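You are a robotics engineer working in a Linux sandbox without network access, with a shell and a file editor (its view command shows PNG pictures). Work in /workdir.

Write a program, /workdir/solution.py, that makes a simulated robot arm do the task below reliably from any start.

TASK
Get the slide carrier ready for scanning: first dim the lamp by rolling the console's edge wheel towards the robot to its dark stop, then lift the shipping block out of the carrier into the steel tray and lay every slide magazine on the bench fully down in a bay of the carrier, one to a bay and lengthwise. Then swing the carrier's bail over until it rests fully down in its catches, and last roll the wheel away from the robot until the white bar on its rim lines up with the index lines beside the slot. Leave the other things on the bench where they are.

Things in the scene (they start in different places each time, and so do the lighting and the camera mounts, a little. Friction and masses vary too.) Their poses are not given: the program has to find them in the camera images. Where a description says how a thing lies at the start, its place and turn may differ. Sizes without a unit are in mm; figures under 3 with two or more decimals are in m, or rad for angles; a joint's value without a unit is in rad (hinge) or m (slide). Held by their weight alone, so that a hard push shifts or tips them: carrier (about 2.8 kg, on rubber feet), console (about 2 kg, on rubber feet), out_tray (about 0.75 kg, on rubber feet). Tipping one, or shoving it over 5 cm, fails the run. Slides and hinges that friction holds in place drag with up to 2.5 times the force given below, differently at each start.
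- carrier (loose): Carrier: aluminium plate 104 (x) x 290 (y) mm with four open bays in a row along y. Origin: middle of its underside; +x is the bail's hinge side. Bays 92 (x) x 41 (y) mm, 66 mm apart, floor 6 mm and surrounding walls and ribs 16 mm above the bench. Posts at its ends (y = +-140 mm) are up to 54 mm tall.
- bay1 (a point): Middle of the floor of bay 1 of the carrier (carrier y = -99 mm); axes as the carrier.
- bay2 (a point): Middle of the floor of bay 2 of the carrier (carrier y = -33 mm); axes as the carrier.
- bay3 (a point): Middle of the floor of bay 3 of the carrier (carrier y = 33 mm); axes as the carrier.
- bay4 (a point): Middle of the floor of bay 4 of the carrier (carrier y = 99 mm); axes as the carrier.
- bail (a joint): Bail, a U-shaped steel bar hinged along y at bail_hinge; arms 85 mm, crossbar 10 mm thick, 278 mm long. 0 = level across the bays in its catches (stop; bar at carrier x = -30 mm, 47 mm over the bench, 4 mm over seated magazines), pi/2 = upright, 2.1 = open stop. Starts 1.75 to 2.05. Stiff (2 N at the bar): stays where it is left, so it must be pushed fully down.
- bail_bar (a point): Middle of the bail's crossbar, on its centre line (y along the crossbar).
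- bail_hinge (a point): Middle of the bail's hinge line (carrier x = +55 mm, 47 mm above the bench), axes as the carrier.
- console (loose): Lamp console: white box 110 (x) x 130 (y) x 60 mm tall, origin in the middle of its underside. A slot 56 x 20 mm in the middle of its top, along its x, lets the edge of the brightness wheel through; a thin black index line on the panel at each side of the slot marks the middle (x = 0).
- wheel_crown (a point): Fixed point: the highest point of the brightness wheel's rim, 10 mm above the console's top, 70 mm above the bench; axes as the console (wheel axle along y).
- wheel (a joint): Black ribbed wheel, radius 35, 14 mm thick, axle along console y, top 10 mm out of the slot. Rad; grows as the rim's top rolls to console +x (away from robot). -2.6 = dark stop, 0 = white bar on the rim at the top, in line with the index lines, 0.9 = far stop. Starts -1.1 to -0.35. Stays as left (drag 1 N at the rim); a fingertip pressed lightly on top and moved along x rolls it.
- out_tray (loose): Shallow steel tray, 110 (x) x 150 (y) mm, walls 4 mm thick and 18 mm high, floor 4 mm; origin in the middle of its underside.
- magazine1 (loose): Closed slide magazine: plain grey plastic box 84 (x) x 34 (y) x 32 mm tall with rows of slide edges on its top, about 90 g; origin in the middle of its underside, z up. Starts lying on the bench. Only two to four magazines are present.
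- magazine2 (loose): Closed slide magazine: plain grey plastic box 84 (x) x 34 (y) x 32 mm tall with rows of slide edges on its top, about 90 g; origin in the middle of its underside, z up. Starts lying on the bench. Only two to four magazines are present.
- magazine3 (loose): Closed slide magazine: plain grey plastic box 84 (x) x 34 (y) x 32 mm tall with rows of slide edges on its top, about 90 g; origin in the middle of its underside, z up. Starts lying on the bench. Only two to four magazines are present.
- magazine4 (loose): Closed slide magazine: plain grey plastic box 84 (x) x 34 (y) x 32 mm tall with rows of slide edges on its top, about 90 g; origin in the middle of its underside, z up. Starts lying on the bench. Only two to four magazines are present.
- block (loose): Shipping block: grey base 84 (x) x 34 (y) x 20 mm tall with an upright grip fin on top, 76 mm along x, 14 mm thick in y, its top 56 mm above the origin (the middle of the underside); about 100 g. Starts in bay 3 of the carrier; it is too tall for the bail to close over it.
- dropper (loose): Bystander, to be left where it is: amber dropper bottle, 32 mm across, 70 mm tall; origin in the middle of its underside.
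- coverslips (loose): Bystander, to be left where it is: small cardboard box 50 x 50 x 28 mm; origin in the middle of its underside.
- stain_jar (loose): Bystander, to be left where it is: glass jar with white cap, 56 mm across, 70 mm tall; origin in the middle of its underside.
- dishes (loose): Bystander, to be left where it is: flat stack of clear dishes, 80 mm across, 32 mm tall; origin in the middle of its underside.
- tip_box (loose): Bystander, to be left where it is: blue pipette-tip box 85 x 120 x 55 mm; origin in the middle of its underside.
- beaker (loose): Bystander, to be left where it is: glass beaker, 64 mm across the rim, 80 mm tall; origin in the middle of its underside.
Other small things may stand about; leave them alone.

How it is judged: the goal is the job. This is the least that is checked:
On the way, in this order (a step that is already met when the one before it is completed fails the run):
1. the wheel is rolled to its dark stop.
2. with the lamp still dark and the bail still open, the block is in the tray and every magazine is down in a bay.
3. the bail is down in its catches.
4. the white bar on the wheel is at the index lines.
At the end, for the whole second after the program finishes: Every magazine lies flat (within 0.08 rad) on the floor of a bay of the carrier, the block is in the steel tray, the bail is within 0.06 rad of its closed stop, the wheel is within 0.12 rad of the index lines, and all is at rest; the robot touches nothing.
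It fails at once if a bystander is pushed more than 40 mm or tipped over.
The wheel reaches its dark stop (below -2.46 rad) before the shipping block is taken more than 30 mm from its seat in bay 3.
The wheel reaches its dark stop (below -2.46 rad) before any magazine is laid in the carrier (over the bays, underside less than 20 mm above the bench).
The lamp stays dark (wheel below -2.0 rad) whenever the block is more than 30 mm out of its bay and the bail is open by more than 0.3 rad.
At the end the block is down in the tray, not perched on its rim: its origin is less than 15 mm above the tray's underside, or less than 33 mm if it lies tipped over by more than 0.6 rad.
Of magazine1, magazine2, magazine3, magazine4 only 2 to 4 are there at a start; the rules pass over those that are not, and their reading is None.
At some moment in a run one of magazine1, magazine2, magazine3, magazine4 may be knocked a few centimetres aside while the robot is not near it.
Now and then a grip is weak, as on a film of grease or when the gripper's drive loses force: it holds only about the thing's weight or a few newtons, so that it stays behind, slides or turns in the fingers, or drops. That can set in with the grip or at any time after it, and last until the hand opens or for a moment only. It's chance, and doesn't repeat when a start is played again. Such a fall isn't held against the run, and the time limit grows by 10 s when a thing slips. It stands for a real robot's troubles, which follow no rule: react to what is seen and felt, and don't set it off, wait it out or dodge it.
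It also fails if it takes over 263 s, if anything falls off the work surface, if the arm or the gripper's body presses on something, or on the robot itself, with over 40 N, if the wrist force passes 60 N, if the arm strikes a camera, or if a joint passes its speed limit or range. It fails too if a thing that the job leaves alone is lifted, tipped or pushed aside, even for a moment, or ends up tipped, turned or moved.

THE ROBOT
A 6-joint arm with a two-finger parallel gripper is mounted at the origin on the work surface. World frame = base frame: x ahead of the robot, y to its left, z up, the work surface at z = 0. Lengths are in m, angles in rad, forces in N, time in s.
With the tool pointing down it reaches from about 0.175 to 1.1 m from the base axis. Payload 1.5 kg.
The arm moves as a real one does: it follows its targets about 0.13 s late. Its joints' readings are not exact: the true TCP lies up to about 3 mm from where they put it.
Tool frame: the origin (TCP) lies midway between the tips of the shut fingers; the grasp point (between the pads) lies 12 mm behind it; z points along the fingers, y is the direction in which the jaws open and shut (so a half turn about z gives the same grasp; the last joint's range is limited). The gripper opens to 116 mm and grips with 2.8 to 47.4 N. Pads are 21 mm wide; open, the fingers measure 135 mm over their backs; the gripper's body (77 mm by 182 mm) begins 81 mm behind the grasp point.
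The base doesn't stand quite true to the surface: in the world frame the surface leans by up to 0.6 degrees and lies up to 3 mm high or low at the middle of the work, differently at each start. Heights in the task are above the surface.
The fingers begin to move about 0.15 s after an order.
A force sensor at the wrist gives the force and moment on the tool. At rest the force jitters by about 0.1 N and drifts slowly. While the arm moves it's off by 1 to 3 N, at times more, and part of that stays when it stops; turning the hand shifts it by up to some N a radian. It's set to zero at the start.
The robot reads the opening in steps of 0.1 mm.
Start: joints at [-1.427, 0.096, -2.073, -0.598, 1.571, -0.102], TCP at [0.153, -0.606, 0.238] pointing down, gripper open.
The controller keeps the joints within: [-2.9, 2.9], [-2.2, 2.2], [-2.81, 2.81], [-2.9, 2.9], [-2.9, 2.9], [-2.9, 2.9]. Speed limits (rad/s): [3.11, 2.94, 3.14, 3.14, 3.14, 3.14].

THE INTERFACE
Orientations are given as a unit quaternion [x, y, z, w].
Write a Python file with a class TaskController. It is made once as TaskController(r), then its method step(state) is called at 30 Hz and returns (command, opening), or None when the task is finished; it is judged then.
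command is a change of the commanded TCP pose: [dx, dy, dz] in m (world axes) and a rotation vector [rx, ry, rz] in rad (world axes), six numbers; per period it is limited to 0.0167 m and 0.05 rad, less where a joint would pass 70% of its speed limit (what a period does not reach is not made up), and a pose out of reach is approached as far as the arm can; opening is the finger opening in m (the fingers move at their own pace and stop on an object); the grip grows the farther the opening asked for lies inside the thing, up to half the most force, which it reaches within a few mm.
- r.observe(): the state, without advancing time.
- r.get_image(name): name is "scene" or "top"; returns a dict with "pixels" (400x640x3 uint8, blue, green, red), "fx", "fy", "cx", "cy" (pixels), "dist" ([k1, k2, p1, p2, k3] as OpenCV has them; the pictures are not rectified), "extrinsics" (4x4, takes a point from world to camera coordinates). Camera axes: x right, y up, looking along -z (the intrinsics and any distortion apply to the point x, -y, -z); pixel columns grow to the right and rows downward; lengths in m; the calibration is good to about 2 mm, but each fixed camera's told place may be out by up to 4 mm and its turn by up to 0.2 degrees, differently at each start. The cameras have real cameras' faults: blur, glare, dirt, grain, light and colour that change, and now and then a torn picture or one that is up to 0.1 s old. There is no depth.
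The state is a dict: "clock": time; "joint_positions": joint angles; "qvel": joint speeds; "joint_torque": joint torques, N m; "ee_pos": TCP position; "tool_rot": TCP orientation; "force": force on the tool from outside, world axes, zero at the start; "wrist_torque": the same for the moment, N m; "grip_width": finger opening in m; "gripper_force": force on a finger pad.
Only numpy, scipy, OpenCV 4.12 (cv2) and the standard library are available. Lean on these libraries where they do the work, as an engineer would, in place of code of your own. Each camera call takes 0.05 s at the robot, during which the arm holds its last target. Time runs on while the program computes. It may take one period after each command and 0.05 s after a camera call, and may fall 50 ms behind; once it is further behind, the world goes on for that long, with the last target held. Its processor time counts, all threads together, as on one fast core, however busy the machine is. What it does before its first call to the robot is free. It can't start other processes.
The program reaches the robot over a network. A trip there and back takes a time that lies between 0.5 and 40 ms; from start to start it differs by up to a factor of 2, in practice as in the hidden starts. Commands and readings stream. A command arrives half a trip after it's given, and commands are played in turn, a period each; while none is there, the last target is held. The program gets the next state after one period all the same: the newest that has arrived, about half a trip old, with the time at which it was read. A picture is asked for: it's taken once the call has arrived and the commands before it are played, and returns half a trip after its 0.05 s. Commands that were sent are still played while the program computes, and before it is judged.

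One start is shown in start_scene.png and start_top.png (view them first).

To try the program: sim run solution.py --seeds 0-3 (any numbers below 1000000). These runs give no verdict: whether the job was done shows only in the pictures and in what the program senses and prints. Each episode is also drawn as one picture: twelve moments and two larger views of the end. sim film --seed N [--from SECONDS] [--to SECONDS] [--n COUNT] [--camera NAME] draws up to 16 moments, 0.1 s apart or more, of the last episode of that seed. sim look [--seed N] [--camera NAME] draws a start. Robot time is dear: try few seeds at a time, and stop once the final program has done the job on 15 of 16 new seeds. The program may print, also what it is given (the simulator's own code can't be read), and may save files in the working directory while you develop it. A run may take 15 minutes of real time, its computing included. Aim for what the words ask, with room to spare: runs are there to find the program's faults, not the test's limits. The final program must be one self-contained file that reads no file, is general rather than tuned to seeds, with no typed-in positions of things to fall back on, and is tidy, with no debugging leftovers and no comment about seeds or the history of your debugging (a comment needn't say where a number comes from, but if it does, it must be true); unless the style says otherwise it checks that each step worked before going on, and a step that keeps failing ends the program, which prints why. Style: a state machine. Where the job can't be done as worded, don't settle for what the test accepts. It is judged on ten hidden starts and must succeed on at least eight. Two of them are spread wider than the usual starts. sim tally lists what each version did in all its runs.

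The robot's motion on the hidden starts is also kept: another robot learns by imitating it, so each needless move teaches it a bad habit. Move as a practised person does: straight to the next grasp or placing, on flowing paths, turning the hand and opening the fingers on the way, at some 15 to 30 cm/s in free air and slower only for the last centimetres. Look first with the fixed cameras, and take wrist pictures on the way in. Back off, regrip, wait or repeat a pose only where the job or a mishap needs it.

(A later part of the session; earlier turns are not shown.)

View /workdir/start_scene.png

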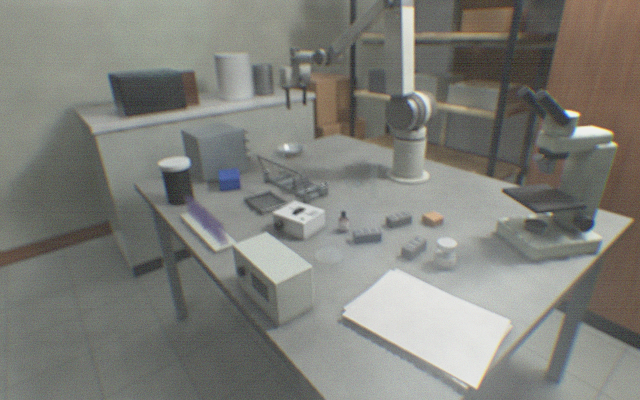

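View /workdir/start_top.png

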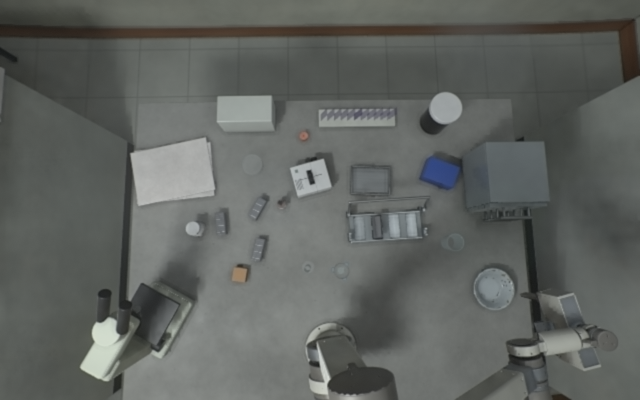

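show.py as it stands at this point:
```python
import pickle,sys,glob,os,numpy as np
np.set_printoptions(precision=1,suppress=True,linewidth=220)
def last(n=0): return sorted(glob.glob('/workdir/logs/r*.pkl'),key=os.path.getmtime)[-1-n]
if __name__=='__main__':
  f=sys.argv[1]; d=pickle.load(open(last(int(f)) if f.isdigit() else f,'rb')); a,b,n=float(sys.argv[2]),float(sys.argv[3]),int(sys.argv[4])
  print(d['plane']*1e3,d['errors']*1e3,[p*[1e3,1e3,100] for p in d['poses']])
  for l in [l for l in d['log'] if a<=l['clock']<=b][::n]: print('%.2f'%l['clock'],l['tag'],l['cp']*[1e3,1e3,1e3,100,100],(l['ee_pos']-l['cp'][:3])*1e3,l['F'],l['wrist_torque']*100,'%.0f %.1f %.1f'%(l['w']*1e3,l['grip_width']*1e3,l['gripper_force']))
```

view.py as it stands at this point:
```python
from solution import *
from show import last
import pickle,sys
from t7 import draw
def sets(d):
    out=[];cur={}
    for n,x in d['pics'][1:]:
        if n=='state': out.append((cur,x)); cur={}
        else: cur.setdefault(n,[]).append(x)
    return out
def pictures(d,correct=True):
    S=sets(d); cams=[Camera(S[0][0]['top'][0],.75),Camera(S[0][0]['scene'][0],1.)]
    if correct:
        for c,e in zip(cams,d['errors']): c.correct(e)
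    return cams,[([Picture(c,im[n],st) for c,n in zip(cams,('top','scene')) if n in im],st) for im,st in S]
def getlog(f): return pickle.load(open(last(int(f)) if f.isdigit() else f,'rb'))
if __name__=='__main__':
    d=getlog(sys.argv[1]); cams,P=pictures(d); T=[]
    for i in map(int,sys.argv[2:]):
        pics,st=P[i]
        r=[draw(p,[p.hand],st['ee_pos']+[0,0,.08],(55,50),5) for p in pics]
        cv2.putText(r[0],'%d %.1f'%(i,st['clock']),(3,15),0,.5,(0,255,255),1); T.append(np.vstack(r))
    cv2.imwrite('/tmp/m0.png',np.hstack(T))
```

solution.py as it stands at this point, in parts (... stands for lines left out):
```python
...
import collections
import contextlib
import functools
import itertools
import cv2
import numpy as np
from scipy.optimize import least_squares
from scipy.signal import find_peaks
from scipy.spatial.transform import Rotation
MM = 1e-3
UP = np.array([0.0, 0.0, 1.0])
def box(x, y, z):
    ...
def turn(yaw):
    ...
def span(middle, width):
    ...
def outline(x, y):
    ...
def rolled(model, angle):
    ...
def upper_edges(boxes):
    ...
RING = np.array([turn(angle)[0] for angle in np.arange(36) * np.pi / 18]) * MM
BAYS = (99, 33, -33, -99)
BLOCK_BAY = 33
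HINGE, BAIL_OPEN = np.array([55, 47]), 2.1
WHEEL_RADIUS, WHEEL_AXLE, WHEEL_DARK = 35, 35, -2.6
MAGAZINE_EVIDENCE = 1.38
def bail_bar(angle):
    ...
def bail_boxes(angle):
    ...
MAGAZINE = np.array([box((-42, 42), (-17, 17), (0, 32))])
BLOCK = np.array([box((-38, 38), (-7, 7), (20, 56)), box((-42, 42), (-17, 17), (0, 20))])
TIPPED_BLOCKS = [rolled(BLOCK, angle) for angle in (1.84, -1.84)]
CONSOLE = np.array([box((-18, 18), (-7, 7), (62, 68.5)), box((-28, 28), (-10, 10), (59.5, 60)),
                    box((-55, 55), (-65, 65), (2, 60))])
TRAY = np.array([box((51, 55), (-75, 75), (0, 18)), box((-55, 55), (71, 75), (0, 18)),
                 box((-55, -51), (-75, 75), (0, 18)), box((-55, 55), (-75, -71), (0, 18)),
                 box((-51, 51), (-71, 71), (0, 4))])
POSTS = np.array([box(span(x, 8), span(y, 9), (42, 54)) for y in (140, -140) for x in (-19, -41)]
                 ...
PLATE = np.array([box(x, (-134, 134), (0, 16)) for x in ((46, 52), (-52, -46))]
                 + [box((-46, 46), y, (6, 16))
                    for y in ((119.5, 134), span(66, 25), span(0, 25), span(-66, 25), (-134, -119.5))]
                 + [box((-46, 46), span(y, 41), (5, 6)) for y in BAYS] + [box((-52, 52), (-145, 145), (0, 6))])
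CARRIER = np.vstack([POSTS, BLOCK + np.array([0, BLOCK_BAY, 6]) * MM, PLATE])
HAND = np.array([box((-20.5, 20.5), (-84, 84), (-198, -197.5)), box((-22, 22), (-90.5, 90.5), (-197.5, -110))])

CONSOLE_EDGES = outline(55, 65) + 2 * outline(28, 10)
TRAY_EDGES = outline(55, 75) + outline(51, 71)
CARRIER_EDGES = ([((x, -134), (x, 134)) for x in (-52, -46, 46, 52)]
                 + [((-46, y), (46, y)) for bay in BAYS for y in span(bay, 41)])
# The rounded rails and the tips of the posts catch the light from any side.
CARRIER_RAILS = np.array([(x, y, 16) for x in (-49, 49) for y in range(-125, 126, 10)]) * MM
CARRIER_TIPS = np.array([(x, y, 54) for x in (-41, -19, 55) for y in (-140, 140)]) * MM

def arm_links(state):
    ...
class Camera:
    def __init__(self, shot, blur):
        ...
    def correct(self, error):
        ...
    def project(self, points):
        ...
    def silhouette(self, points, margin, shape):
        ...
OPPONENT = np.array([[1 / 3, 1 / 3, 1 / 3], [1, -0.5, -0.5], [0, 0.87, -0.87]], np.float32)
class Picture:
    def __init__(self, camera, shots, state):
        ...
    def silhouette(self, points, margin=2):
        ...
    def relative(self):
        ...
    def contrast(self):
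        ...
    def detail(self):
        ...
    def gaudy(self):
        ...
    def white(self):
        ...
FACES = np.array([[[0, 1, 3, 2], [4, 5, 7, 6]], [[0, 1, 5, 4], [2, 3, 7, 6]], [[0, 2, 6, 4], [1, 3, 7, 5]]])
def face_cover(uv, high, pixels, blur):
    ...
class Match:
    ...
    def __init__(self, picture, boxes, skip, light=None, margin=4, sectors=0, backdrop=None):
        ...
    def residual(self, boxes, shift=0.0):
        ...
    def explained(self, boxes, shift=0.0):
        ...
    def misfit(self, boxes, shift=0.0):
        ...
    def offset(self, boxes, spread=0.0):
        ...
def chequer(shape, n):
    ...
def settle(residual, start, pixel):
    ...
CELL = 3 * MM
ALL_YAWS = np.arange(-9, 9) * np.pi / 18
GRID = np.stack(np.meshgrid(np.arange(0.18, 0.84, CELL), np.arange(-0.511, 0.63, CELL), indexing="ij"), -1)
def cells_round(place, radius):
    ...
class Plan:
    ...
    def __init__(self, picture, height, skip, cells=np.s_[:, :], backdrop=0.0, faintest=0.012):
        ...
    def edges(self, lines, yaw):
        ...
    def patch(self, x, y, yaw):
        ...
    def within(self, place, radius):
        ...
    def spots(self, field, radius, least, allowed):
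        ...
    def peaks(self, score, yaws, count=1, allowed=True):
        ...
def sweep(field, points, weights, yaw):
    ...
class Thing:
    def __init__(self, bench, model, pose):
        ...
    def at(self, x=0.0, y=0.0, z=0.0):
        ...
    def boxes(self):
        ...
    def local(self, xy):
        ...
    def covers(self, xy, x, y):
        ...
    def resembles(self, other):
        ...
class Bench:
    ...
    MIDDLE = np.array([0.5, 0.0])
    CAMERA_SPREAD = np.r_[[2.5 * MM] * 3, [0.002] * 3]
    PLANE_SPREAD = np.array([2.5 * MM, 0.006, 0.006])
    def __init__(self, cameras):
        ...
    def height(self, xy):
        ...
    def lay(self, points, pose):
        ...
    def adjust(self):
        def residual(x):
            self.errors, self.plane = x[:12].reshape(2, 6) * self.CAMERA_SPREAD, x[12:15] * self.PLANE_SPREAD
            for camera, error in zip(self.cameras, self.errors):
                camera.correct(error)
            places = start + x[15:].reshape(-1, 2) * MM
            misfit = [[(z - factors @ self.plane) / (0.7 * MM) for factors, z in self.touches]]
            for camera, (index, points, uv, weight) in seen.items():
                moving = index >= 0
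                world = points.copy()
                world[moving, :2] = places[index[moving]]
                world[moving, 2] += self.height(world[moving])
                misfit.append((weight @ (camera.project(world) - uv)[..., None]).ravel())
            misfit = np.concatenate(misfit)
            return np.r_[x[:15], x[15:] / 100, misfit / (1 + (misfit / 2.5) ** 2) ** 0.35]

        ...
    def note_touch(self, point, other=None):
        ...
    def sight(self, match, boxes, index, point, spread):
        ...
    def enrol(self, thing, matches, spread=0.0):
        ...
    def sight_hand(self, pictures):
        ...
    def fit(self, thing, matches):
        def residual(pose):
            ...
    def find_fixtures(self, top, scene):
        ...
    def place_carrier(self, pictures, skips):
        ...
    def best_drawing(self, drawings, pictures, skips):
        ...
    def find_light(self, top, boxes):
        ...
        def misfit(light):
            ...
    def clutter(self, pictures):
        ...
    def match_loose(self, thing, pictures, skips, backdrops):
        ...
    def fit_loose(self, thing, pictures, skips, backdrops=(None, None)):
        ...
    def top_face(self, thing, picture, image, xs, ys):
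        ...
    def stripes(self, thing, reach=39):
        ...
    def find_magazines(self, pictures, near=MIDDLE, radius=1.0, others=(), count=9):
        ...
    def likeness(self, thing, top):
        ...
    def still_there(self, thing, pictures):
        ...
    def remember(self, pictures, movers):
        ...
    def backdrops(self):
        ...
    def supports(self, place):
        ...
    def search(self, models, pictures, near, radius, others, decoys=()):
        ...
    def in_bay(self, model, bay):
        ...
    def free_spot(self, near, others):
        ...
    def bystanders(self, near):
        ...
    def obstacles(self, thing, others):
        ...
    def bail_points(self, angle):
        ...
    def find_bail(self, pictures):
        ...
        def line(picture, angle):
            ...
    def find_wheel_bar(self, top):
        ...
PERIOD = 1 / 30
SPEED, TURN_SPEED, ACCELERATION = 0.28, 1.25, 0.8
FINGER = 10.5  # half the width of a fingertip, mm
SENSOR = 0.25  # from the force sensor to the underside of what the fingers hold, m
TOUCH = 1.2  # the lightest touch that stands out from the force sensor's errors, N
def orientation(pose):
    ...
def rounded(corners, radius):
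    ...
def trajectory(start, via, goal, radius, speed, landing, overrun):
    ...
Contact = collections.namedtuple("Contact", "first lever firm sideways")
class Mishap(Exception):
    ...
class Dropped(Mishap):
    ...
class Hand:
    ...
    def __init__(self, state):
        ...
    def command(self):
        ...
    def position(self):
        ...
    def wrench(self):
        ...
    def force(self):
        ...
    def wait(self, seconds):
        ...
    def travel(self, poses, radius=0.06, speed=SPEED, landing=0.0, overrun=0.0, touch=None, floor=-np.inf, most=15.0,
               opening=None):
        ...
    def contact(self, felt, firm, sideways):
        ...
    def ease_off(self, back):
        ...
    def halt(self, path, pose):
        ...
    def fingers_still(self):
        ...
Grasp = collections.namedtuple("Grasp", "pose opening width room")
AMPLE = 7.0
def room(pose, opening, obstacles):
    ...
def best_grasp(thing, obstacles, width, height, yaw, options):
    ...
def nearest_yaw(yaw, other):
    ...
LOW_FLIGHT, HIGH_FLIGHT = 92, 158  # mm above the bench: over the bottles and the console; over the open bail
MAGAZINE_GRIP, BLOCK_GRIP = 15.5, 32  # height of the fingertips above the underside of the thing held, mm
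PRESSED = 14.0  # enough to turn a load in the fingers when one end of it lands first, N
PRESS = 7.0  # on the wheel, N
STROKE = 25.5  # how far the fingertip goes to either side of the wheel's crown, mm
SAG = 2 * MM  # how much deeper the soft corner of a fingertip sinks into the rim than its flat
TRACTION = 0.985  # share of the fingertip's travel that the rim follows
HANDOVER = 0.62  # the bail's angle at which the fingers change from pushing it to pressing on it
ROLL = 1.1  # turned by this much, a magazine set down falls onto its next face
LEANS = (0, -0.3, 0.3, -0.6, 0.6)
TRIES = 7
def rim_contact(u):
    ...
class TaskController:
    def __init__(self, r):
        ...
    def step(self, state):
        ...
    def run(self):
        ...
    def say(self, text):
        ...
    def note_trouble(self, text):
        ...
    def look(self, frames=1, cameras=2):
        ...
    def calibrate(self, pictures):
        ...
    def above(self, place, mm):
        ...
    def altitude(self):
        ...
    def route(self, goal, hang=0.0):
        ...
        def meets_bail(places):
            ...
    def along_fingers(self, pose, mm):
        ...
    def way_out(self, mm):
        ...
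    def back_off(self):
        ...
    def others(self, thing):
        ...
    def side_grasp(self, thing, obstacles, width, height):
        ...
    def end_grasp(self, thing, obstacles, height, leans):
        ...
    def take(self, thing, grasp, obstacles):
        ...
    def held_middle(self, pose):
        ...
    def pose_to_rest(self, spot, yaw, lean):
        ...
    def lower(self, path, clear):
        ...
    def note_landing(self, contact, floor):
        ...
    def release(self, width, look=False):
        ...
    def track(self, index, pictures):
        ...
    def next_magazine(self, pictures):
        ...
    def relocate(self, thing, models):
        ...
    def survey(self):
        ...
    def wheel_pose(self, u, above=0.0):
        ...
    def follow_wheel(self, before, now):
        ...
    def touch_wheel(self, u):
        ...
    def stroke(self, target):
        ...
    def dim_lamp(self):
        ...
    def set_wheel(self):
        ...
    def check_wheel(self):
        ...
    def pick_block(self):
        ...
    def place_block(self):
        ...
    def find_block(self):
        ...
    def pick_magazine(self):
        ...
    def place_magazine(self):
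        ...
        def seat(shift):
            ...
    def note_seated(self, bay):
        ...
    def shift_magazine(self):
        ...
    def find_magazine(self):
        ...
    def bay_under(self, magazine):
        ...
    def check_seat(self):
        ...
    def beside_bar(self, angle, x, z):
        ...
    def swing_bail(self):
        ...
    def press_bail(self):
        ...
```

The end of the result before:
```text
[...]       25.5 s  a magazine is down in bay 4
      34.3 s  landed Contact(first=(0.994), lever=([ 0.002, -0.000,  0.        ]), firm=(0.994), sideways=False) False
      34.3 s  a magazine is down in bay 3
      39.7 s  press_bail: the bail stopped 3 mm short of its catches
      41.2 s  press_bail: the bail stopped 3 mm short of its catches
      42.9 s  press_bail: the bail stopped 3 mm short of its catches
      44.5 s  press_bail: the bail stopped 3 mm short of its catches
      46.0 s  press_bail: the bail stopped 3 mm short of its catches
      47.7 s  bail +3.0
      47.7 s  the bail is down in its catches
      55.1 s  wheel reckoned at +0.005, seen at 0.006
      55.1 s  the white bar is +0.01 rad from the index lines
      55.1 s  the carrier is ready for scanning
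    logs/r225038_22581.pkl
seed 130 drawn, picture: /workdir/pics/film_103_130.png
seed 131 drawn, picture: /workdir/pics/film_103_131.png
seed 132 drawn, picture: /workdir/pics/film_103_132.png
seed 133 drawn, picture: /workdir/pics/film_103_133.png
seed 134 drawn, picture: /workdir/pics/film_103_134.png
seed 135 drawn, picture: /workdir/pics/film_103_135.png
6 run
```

```bash
cd /workdir && export OMP_NUM_THREADS=1 OPENBLAS_NUM_THREADS=1; cat > bl.py <<'E'
from solution import *
import pickle,sys
np.set_printoptions(precision=1,suppress=True,linewidth=220)
for f in sys.argv[1:]:
    d=pickle.load(open(f,'rb')); b=Bench([]); b.plane=d['plane']; c=Thing(b,CARRIER,d['poses'][1]); L=d['log']
    z=lambda l:(l['ee_pos'][2]-b.height(l['ee_pos']))*1e3
    pr=[z(l) for a,l in zip(L,L[1:]) if l['tag'].startswith('press_bail/travel/ease') and not a['tag'].startswith('press_bail/travel/ease')]
    if not pr: continue
    la=[z(l)-21.5 for a,l in zip(L,L[1:]) if 'place_magazine/lower/travel/ease' in l['tag'] and 'ease' not in a['tag']]
    pk=[z(l)-15.5 for a,l in zip(L,L[1:]) if l['tag']=='pick_magazine/take']
    print(f[5:12],'bail',np.array(pr)-52,'plane',b.plane*1e3,'touch res',np.array([(zz-ff@b.plane)*1e3 for ff,zz in d['touches']]),'land',np.array(la),'car',c.pose[:2]*1e3)
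E
python3 bl.py logs/r2236*.pkl logs/r2237*.pkl logs/r2239*.pkl logs/r224*.pkl logs/r225*.pkl; python3 show.py logs/r225015_17950.pkl 56 57.6 2 | cut -c 1-170; sim film --seed 130 --from 52 --to 66 --n 4 --camera top
```

View /workdir/pics/film_103_130.png

```text
r223684 bail [0.2] plane [-4.1  3.4 -5. ] touch res [ 0.6  0.6 -0.2  0.2  0.2  0.2  0.6  0.5] land [1.2 1.  0.7] car [ 441.8 -222.7]
r223699 bail [1.8] plane [-0.5 -1.9  2.5] touch res [ 1.5 -0.9  0.1 -0.1  0.   1.5  1.5  1.6] land [3.7 2.  0.9 3.1] car [ 414.3 -224.9]
r223702 bail [2.1] plane [-4.5  2.9 -4.6] touch res [ 1.7 -0.2  1.8  1.7  1.9] land [6.3 5.4 7.4 7.3 6.5 2.4 7. ] car [ 399.1 -302.9]
r223705 bail [0.9] plane [-3.2 -3.6 -3.5] touch res [ 1.  -0.5 -4.7 -0.3  0.3 -0.4  1.   1.   1.1  1.1] land [0.8 1.2 0.1] car [ 492.8 -227.5]
r223910 bail [0.8] plane [-1.5 -2.9  1.4] touch res [ 1.8 -0.6 -1.1  1.8  1.8  1.8] land [-0.9 -0. ] car [ 425.8 -107.7]
r223917 bail [1.6] plane [-3.9  1.7  1.9] touch res [ 1.8 -0.7 -0.2 -0.1  1.8  1.8  1.9] land [1.1 0.6 0.8] car [ 489.8 -178.7]
r223921 bail [1.4] plane [-0.3  2.4  0.8] touch res [ 1.5  1.5 -0.6  0.  -0.   1.5  1.5  1.5] land [5.3 2.5 1.5 0.1] car [ 404.8 -291.2]
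r223924 bail [-0.8] plane [-2.8  4.1 -3.2] touch res [1.1 0.2 0.3 1.2 1.1 1.2] land [ 3.9  2.8 -1.9] car [ 381.6 -264.4]
r224032 bail [1.1] plane [-2.1 -0.4 -4. ] touch res [ 0.8 -0.5  0.2  0.4  0.5  0.9  0.9] land [1.  1.6 1.1] car [ 411.4 -164.2]
r224037 bail [1.2] plane [ 0.2 -4.7  4.3] touch res [ 0.9  0.9 -0.7  0.4  0.2  0.5  0.9  0.9] land [0.6 1.7 1.4] car [ 407.5 -295. ]
r224038 bail [2.4] plane [-5.5  4.1 -5.9] touch res [ 0.1  0.1  0.2 -0.3 -1.7  0.2  0.2] land [ 1.7  0.6 -1. ] car [ 470.3 -169.2]
r224066 bail [1.5] plane [-1.8 -1.3  5.4] touch res [ 0.5  0.6 -0.5  0.6  1.8  0.6  0.5] land [0.7 5.4 5.3 5.5 8.5 6.1 2.3] car [ 392.7 -301.4]
r224358 bail [1.6] plane [-3.7 -3.4  0.4] touch res [ 0.7 -2.1 -1.3  0.7  0.7] land [ 5.9  3.   8.6  3.   2.8  2.5  3.2  6.9 -0.7] car [ 457.8 -199.2]
r224566 bail [0.1] plane [-2.4 -1.9 -3.9] touch res [ 0.1 -2.4  0.2  0.2] land [-1.9] car [460.  -93.4]
r224608 bail [1.7] plane [-5.   5.5  2. ] touch res [1.3 0.7 1.3 1.3] land [1.3] car [ 530.2 -208.5]
r224995 bail [1.8] plane [0.1 2.5 1.2] touch res [ 0.7  0.7 -0.1  2.3  0.7  0.7] land [2.6 3.2] car [ 487.4 -139.7]
r224999 bail [2.] plane [-3.6  1.8 -5.2] touch res [ 1.7 -0.8  0.1 -0.2  0.1  1.9  1.8] land [1.9 0.5 1. ] car [ 470.8 -141.5]
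r225003 bail [0.3] plane [-2.3 -3.3 -1.9] touch res [ 0.4  0.4 -0.5 -0.2  0.3 -0.5  0.4  0.4] land [ 0.4  1.2 -0.2] car [ 522.8 -247. ]
r225015 bail [4.  4.1 3.9 3.9 4.  4.  4. ] plane [-2.4  1.4  5.3] touch res [ 3.  -0.7  0.5 -1.1  0.7] land [3.5 0.8 1.4] car [ 421.1 -275.9]
r225034 bail [1.4] plane [-3.9 -6.6  3.3] touch res [ 0.4 -1.1  0.  -0.1  0.5  0.5] land [0.9 1.5] car [ 418.1 -188.7]
r225038 bail [3.1 3.1 3.1 3.  3.1 3. ] plane [-4.3  3.5 -7.1] touch res [ 0.7  0.7 -1.6  1.2  0.9  0.8  0.8] land [2.7 2.5] car [ 461.9 -105.8]
[-2.4  1.4  5.3] [[-0.8 -1.6  0.7  1.6  0.3  1.3]
 [ 0.9  0.  -2.8 -1.4  0.7 -1.1]] [array([649.9,  60.1,  15.8]), array([ 421.1, -275.9,   -2.4]), array([ 572.4, -261.3,   -1.4]), array([340.8, 331.3,  13.7]), array([42
56.00 press_bail/travel [ 412.7 -275.7   99.4   -2.4    0. ] [20.  -2.9 13.1] [ 0.6 -0.5  1.5] [-1.8 -8.3 -0.6] 0 0.4 0.0
56.07 press_bail/travel [ 407.7 -275.5   94.    -2.4    0. ] [17.3 -1.7 15.7] [-0.4  0.3  0. ] [ 0.6 -0.6  1.1] 0 0.4 0.0
56.13 press_bail/travel [ 402.8 -275.4   88.5   -2.4    0. ] [14.3 -0.7 16. ] [-0.5 -0.1 -0.1] [ 0.2  1.2 -0.1] 0 0.4 0.0
56.20 press_bail/travel [ 398.7 -275.3   82.5   -2.4    0. ] [12.1 -0.5 16.8] [1.2 0.1 1.4] [  4.6 -25.9   0. ] 0 0.4 0.6
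56.27 press_bail/travel [ 395.8 -275.3   77.1   -2.4    0. ] [ 9.7 -0.7 16.3] [0.9 0.6 0.4] [  4.4 -18.5  -0. ] 0 0.4 0.5
56.33 press_bail/travel [ 393.9 -275.2   72.6   -2.4    0. ] [ 7.1 -0.8 14.4] [1.  0.3 0.6] [  2.1 -20.1  -0.5] 0 0.4 0.5
56.40 press_bail/travel [ 392.6 -275.2   68.8   -2.4    0. ] [ 4.6 -0.7 11.7] [ 0.2 -0.7 -0.3] [ -2.3 -19.3   0.8] 0 0.4 0.5
56.47 press_bail/travel [ 391.6 -275.2   65.6   -2.4    0. ] [ 2.7 -0.5  9.3] [ 0.  -0.1  0. ] [ -3.9 -17.    1. ] 0 0.4 0.5
56.53 press_bail/travel [ 390.9 -275.1   62.9   -2.4    0. ] [ 1.7 -0.4  7.5] [-0.   0.2  0.2] [  0.5 -18.9   0.3] 0 0.4 0.5
56.60 press_bail/travel [ 390.4 -275.1   60.6   -2.4    0. ] [ 1.3 -0.4  6.3] [0.3 0.3 0.3] [  7.9 -19.2   1.1] 0 0.4 0.5
56.67 press_bail/travel [ 390.1 -275.1   58.7   -2.4    0. ] [ 1.  -0.4  5.6] [0.4 0.2 0.1] [ 10.9 -18.9   0.4] 0 0.4 0.5
56.73 press_bail/travel [ 389.8 -275.1   57.    -2.4    0. ] [ 0.8 -0.4  5. ] [-0.1  0.4  0.2] [ 14.5 -19.1  -1.4] 0 0.4 0.5
56.80 press_bail/travel [ 389.6 -275.1   55.5   -2.4    0. ] [ 0.7 -0.4  4.5] [-0.1  0.5  0.1] [ 14.  -17.9   0.5] 0 0.4 0.5
56.87 press_bail/travel [ 389.5 -275.1   54.3   -2.4    0. ] [ 0.5 -0.4  4.1] [0.2 0.5 0. ] [ 16.2 -18.6  -0.3] 0 0.4 0.5
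56.93 press_bail/travel [ 389.4 -275.1   53.2   -2.4    0. ] [ 0.4 -0.4  3.7] [-0.2  0.6  0.1] [ 16.1 -16.6   1.9] 0 0.4 0.5
57.00 press_bail/travel [ 389.4 -275.1   52.2   -2.4    0. ] [ 0.3 -0.5  3.3] [-0.1  0.4  0.1] [ 18.6 -16.1   1.2] 0 0.4 0.5
57.07 press_bail/travel [ 389.3 -275.1   51.4   -2.4    0. ] [ 0.2 -0.5  3. ] [-0.3  0.   0.1] [ 19.1 -15.9   0.5] 0 0.4 0.5
57.13 press_bail/travel [ 389.3 -275.1   50.7   -2.4    0. ] [ 0.2 -0.4  2.7] [0.  0.3 0.1] [ 19.7 -14.7  -1.3] 0 0.4 0.5
57.20 press_bail/travel [ 389.3 -275.1   50.    -2.4    0. ] [ 0.1 -0.5  2.5] [-0.2  0.2  0.4] [ 19.6 -13.8  -0.1] 0 0.4 0.5
57.27 press_bail/travel/ease_off/wait [ 389.3 -275.1   53.5   -2.4    0. ] [ 0.3 -0.6 -1.5] [-6.4  6.1 14.6] [152.8 122.9   1.9] 0 0.4 7.8
57.33 press_bail/travel/ease_off/wait [ 389.3 -275.1   53.5   -2.4    0. ] [ 0.4 -0.7 -1.7] [-10.1   9.1  23.8] [218.8 194.7   3.1] 0 0.4 12.5
57.40 back_off/travel [ 389.3 -275.1   53.6   -2.4    0. ] [ 0.3 -0.6 -1.7] [-8.5  7.7 14.7] [188.3 160.4   2.8] 0 0.4 7.8
57.47 back_off/travel [ 389.3 -275.1   58.6   -2.4    0. ] [ 0.2 -0.6 -6.4] [-3.6  3.6  6.9] [96.7 58.8  0.2] 0 0.4 4.0
57.53 back_off/travel [ 389.3 -275.1   66.4   -2.4    0. ] [  0.   -0.4 -13.9] [-0.  -1.2 -0.5] [ -4.4 -16.   -0.6] 0 0.4 0.3
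57.60 back_off/travel [ 389.3 -275.1   72.8   -2.4    0. ] [ -1.2   0.7 -18.7] [-1.  -0.4 -1.6] [ 2.3  0.9 -1. ] 0 0.4 0.0
picture: /workdir/pics/part_1_130.png
```

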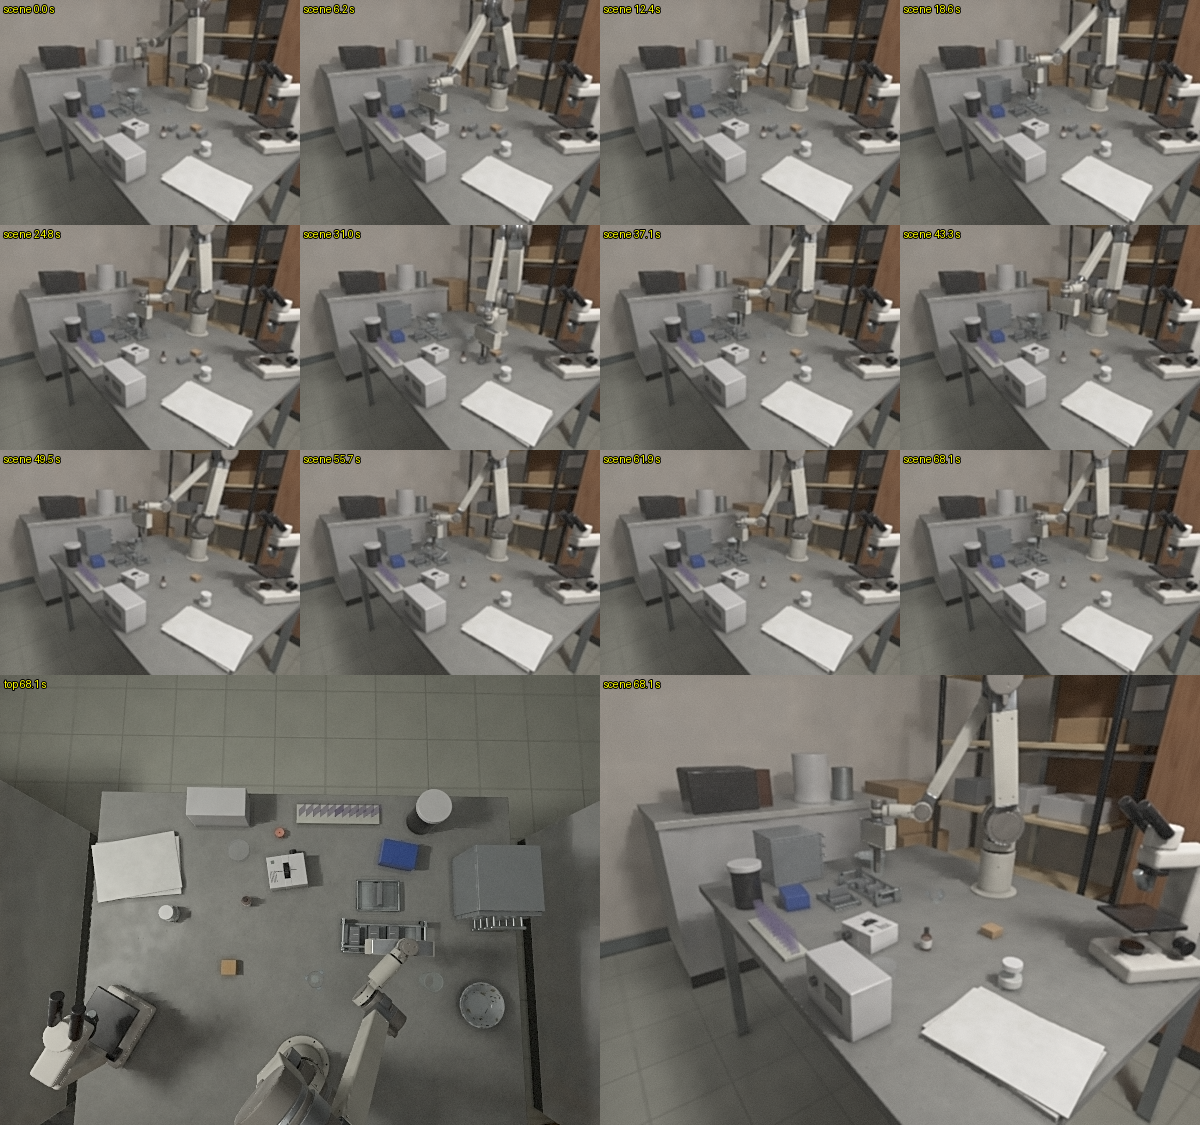

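```bash
cd /workdir && export OMP_NUM_THREADS=1 OPENBLAS_NUM_THREADS=1; cat > t28.py <<'E'
import sys,types,glob,io,contextlib,numpy as np,pickle
from view import getlog,sets
np.set_printoptions(precision=1,suppress=True,linewidth=220)
src=open('solution.py').read()
def variant(sig,dz,robust):
    s=src.replace("misfit = [[(z - factors @ self.plane) / (0.7 * MM) for factors, z in self.touches]]","felt = [(z - factors @ self.plane) / (%s * MM) for factors, z in self.touches]; misfit = [felt if %s else []]"%(sig,robust))
    if not robust: s=s.replace("np.r_[x[:15], x[15:] / 100, ","np.r_[x[:15], x[15:] / 100, felt, ")
    s=s.replace("\nCONSOLE_EDGES =","\nHAND = HAND - %s * MM * UP\nCONSOLE_EDGES ="%dz)
    m=types.ModuleType('v'); exec(s,m.__dict__); return m
F=sorted(glob.glob('logs/r2236*.pkl')+glob.glob('logs/r2237*.pkl')+glob.glob('logs/r2239*.pkl')+glob.glob('logs/r224*.pkl')+glob.glob('logs/r225*.pkl'))
D=[getlog(f) for f in F]
for v in eval(sys.argv[1]):
  M=variant(*v); R=[]
  for d in D:
    L=d['log']; pr=[l for a,l in zip(L,L[1:]) if l['tag'].startswith('press_bail/travel/ease') and not a['tag'].startswith('press_bail/travel/ease')]
    if not pr: continue
    S=sets(d); n={'top':0,'scene':0}
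    class Rb:
        def observe(s): return S[0][1]
        def get_image(s,c): n[c]+=1; return S[0][0][c][(n[c]-1)%2]
    c=M.TaskController(Rb())
    with contextlib.redirect_stdout(io.StringIO()):
        for _ in c.survey(): pass
    b=c.bench; T=[t for t in d['touches']]; k=max(i for i,t in enumerate(T) if t[0][0]==0); T=T[:k+1]
    p=pr[0]['ee_pos']; res=[]
    b.touches=[t for t in T if t[0][0]==1]; j=0; rel=[t for t in T if t[0][0]==0]
    for i,(im,st) in enumerate(S[1:]):
        if len(im)==2 and len(im['top'])==1:
            c.calibrate([M.Picture(cam,im[nm],st) for cam,nm in zip(b.cameras,('top','scene'))])
            if i==1: b.touches+=rel[:1]; b.adjust()
            if i==2: res.append((p[2]-b.height(p))*1e3-52)
    b.touches=T; b.adjust()
    R.append([res[0],(p[2]-b.height(p))*1e3-52,(T[0][1]-T[0][0]@b.plane)*1e3,*((b.carrier.pose-d['poses'][1])[:2]*1e3)])
  R=np.array(R); print(v,'mean',R.mean(0),'sd',R.std(0).round(2).tolist()); print(R.T[:2])
E
python3 t28.py "[(0.7,0,True),(0.7,1.1,False),(0.45,1.1,False)]"
```

```text
(0.7, 0, True) mean [1.1 1.4 1.1 0.  0. ] sd [0.88, 0.97, 0.68, 0.08, 0.09]
[[ 1.2  0.7  1.7  0.5  0.3  0.2  0.8 -0.7  1.9  1.7  1.5  1.5  1.2 -0.3  0.7  1.7  1.1  1.4  1.8  0.8  3.6]
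 [ 0.2  1.7  1.9  1.   1.5  1.8  1.5 -0.7  0.9  1.1  2.6  0.8  2.3  0.8  1.3  0.5  2.   0.4  3.8  1.5  2.8]]
(0.7, 1.1, False) mean [ 0.6  0.6  0.4 -0.1 -0.1] sd [0.85, 0.81, 0.31, 0.1, 0.1]
[[ 0.6  0.5  1.1 -0.1 -0.2 -0.2  0.5 -1.2  1.2  1.   1.1  0.8  0.5 -0.6  0.1  1.3  0.4  0.9  0.8  0.1  3.1]
 [-0.3  0.8  0.8  0.3  0.5  0.6  0.6 -1.5  0.1  0.4  1.9  0.3  1.1  0.2  0.4  0.   0.9  0.   2.5  0.9  1.7]]
(0.45, 1.1, False) mean [ 0.3  0.2  0.3 -0.  -0. ] sd [0.84, 0.75, 0.18, 0.11, 0.14]
[[ 0.6  0.2  1.  -0.3 -0.7 -0.5  0.1 -1.2  1.1  0.8  1.1  0.5  0.  -0.5  0.1  1.2  0.   0.6  0.   0.   2.9]
 [-0.5  0.3  0.5 -0.   0.1  0.2  0.1 -1.8 -0.1 -0.   1.7 -0.2  0.6  0.3  0.3 -0.3  0.3 -0.3  2.1  0.7  0.5]]
```

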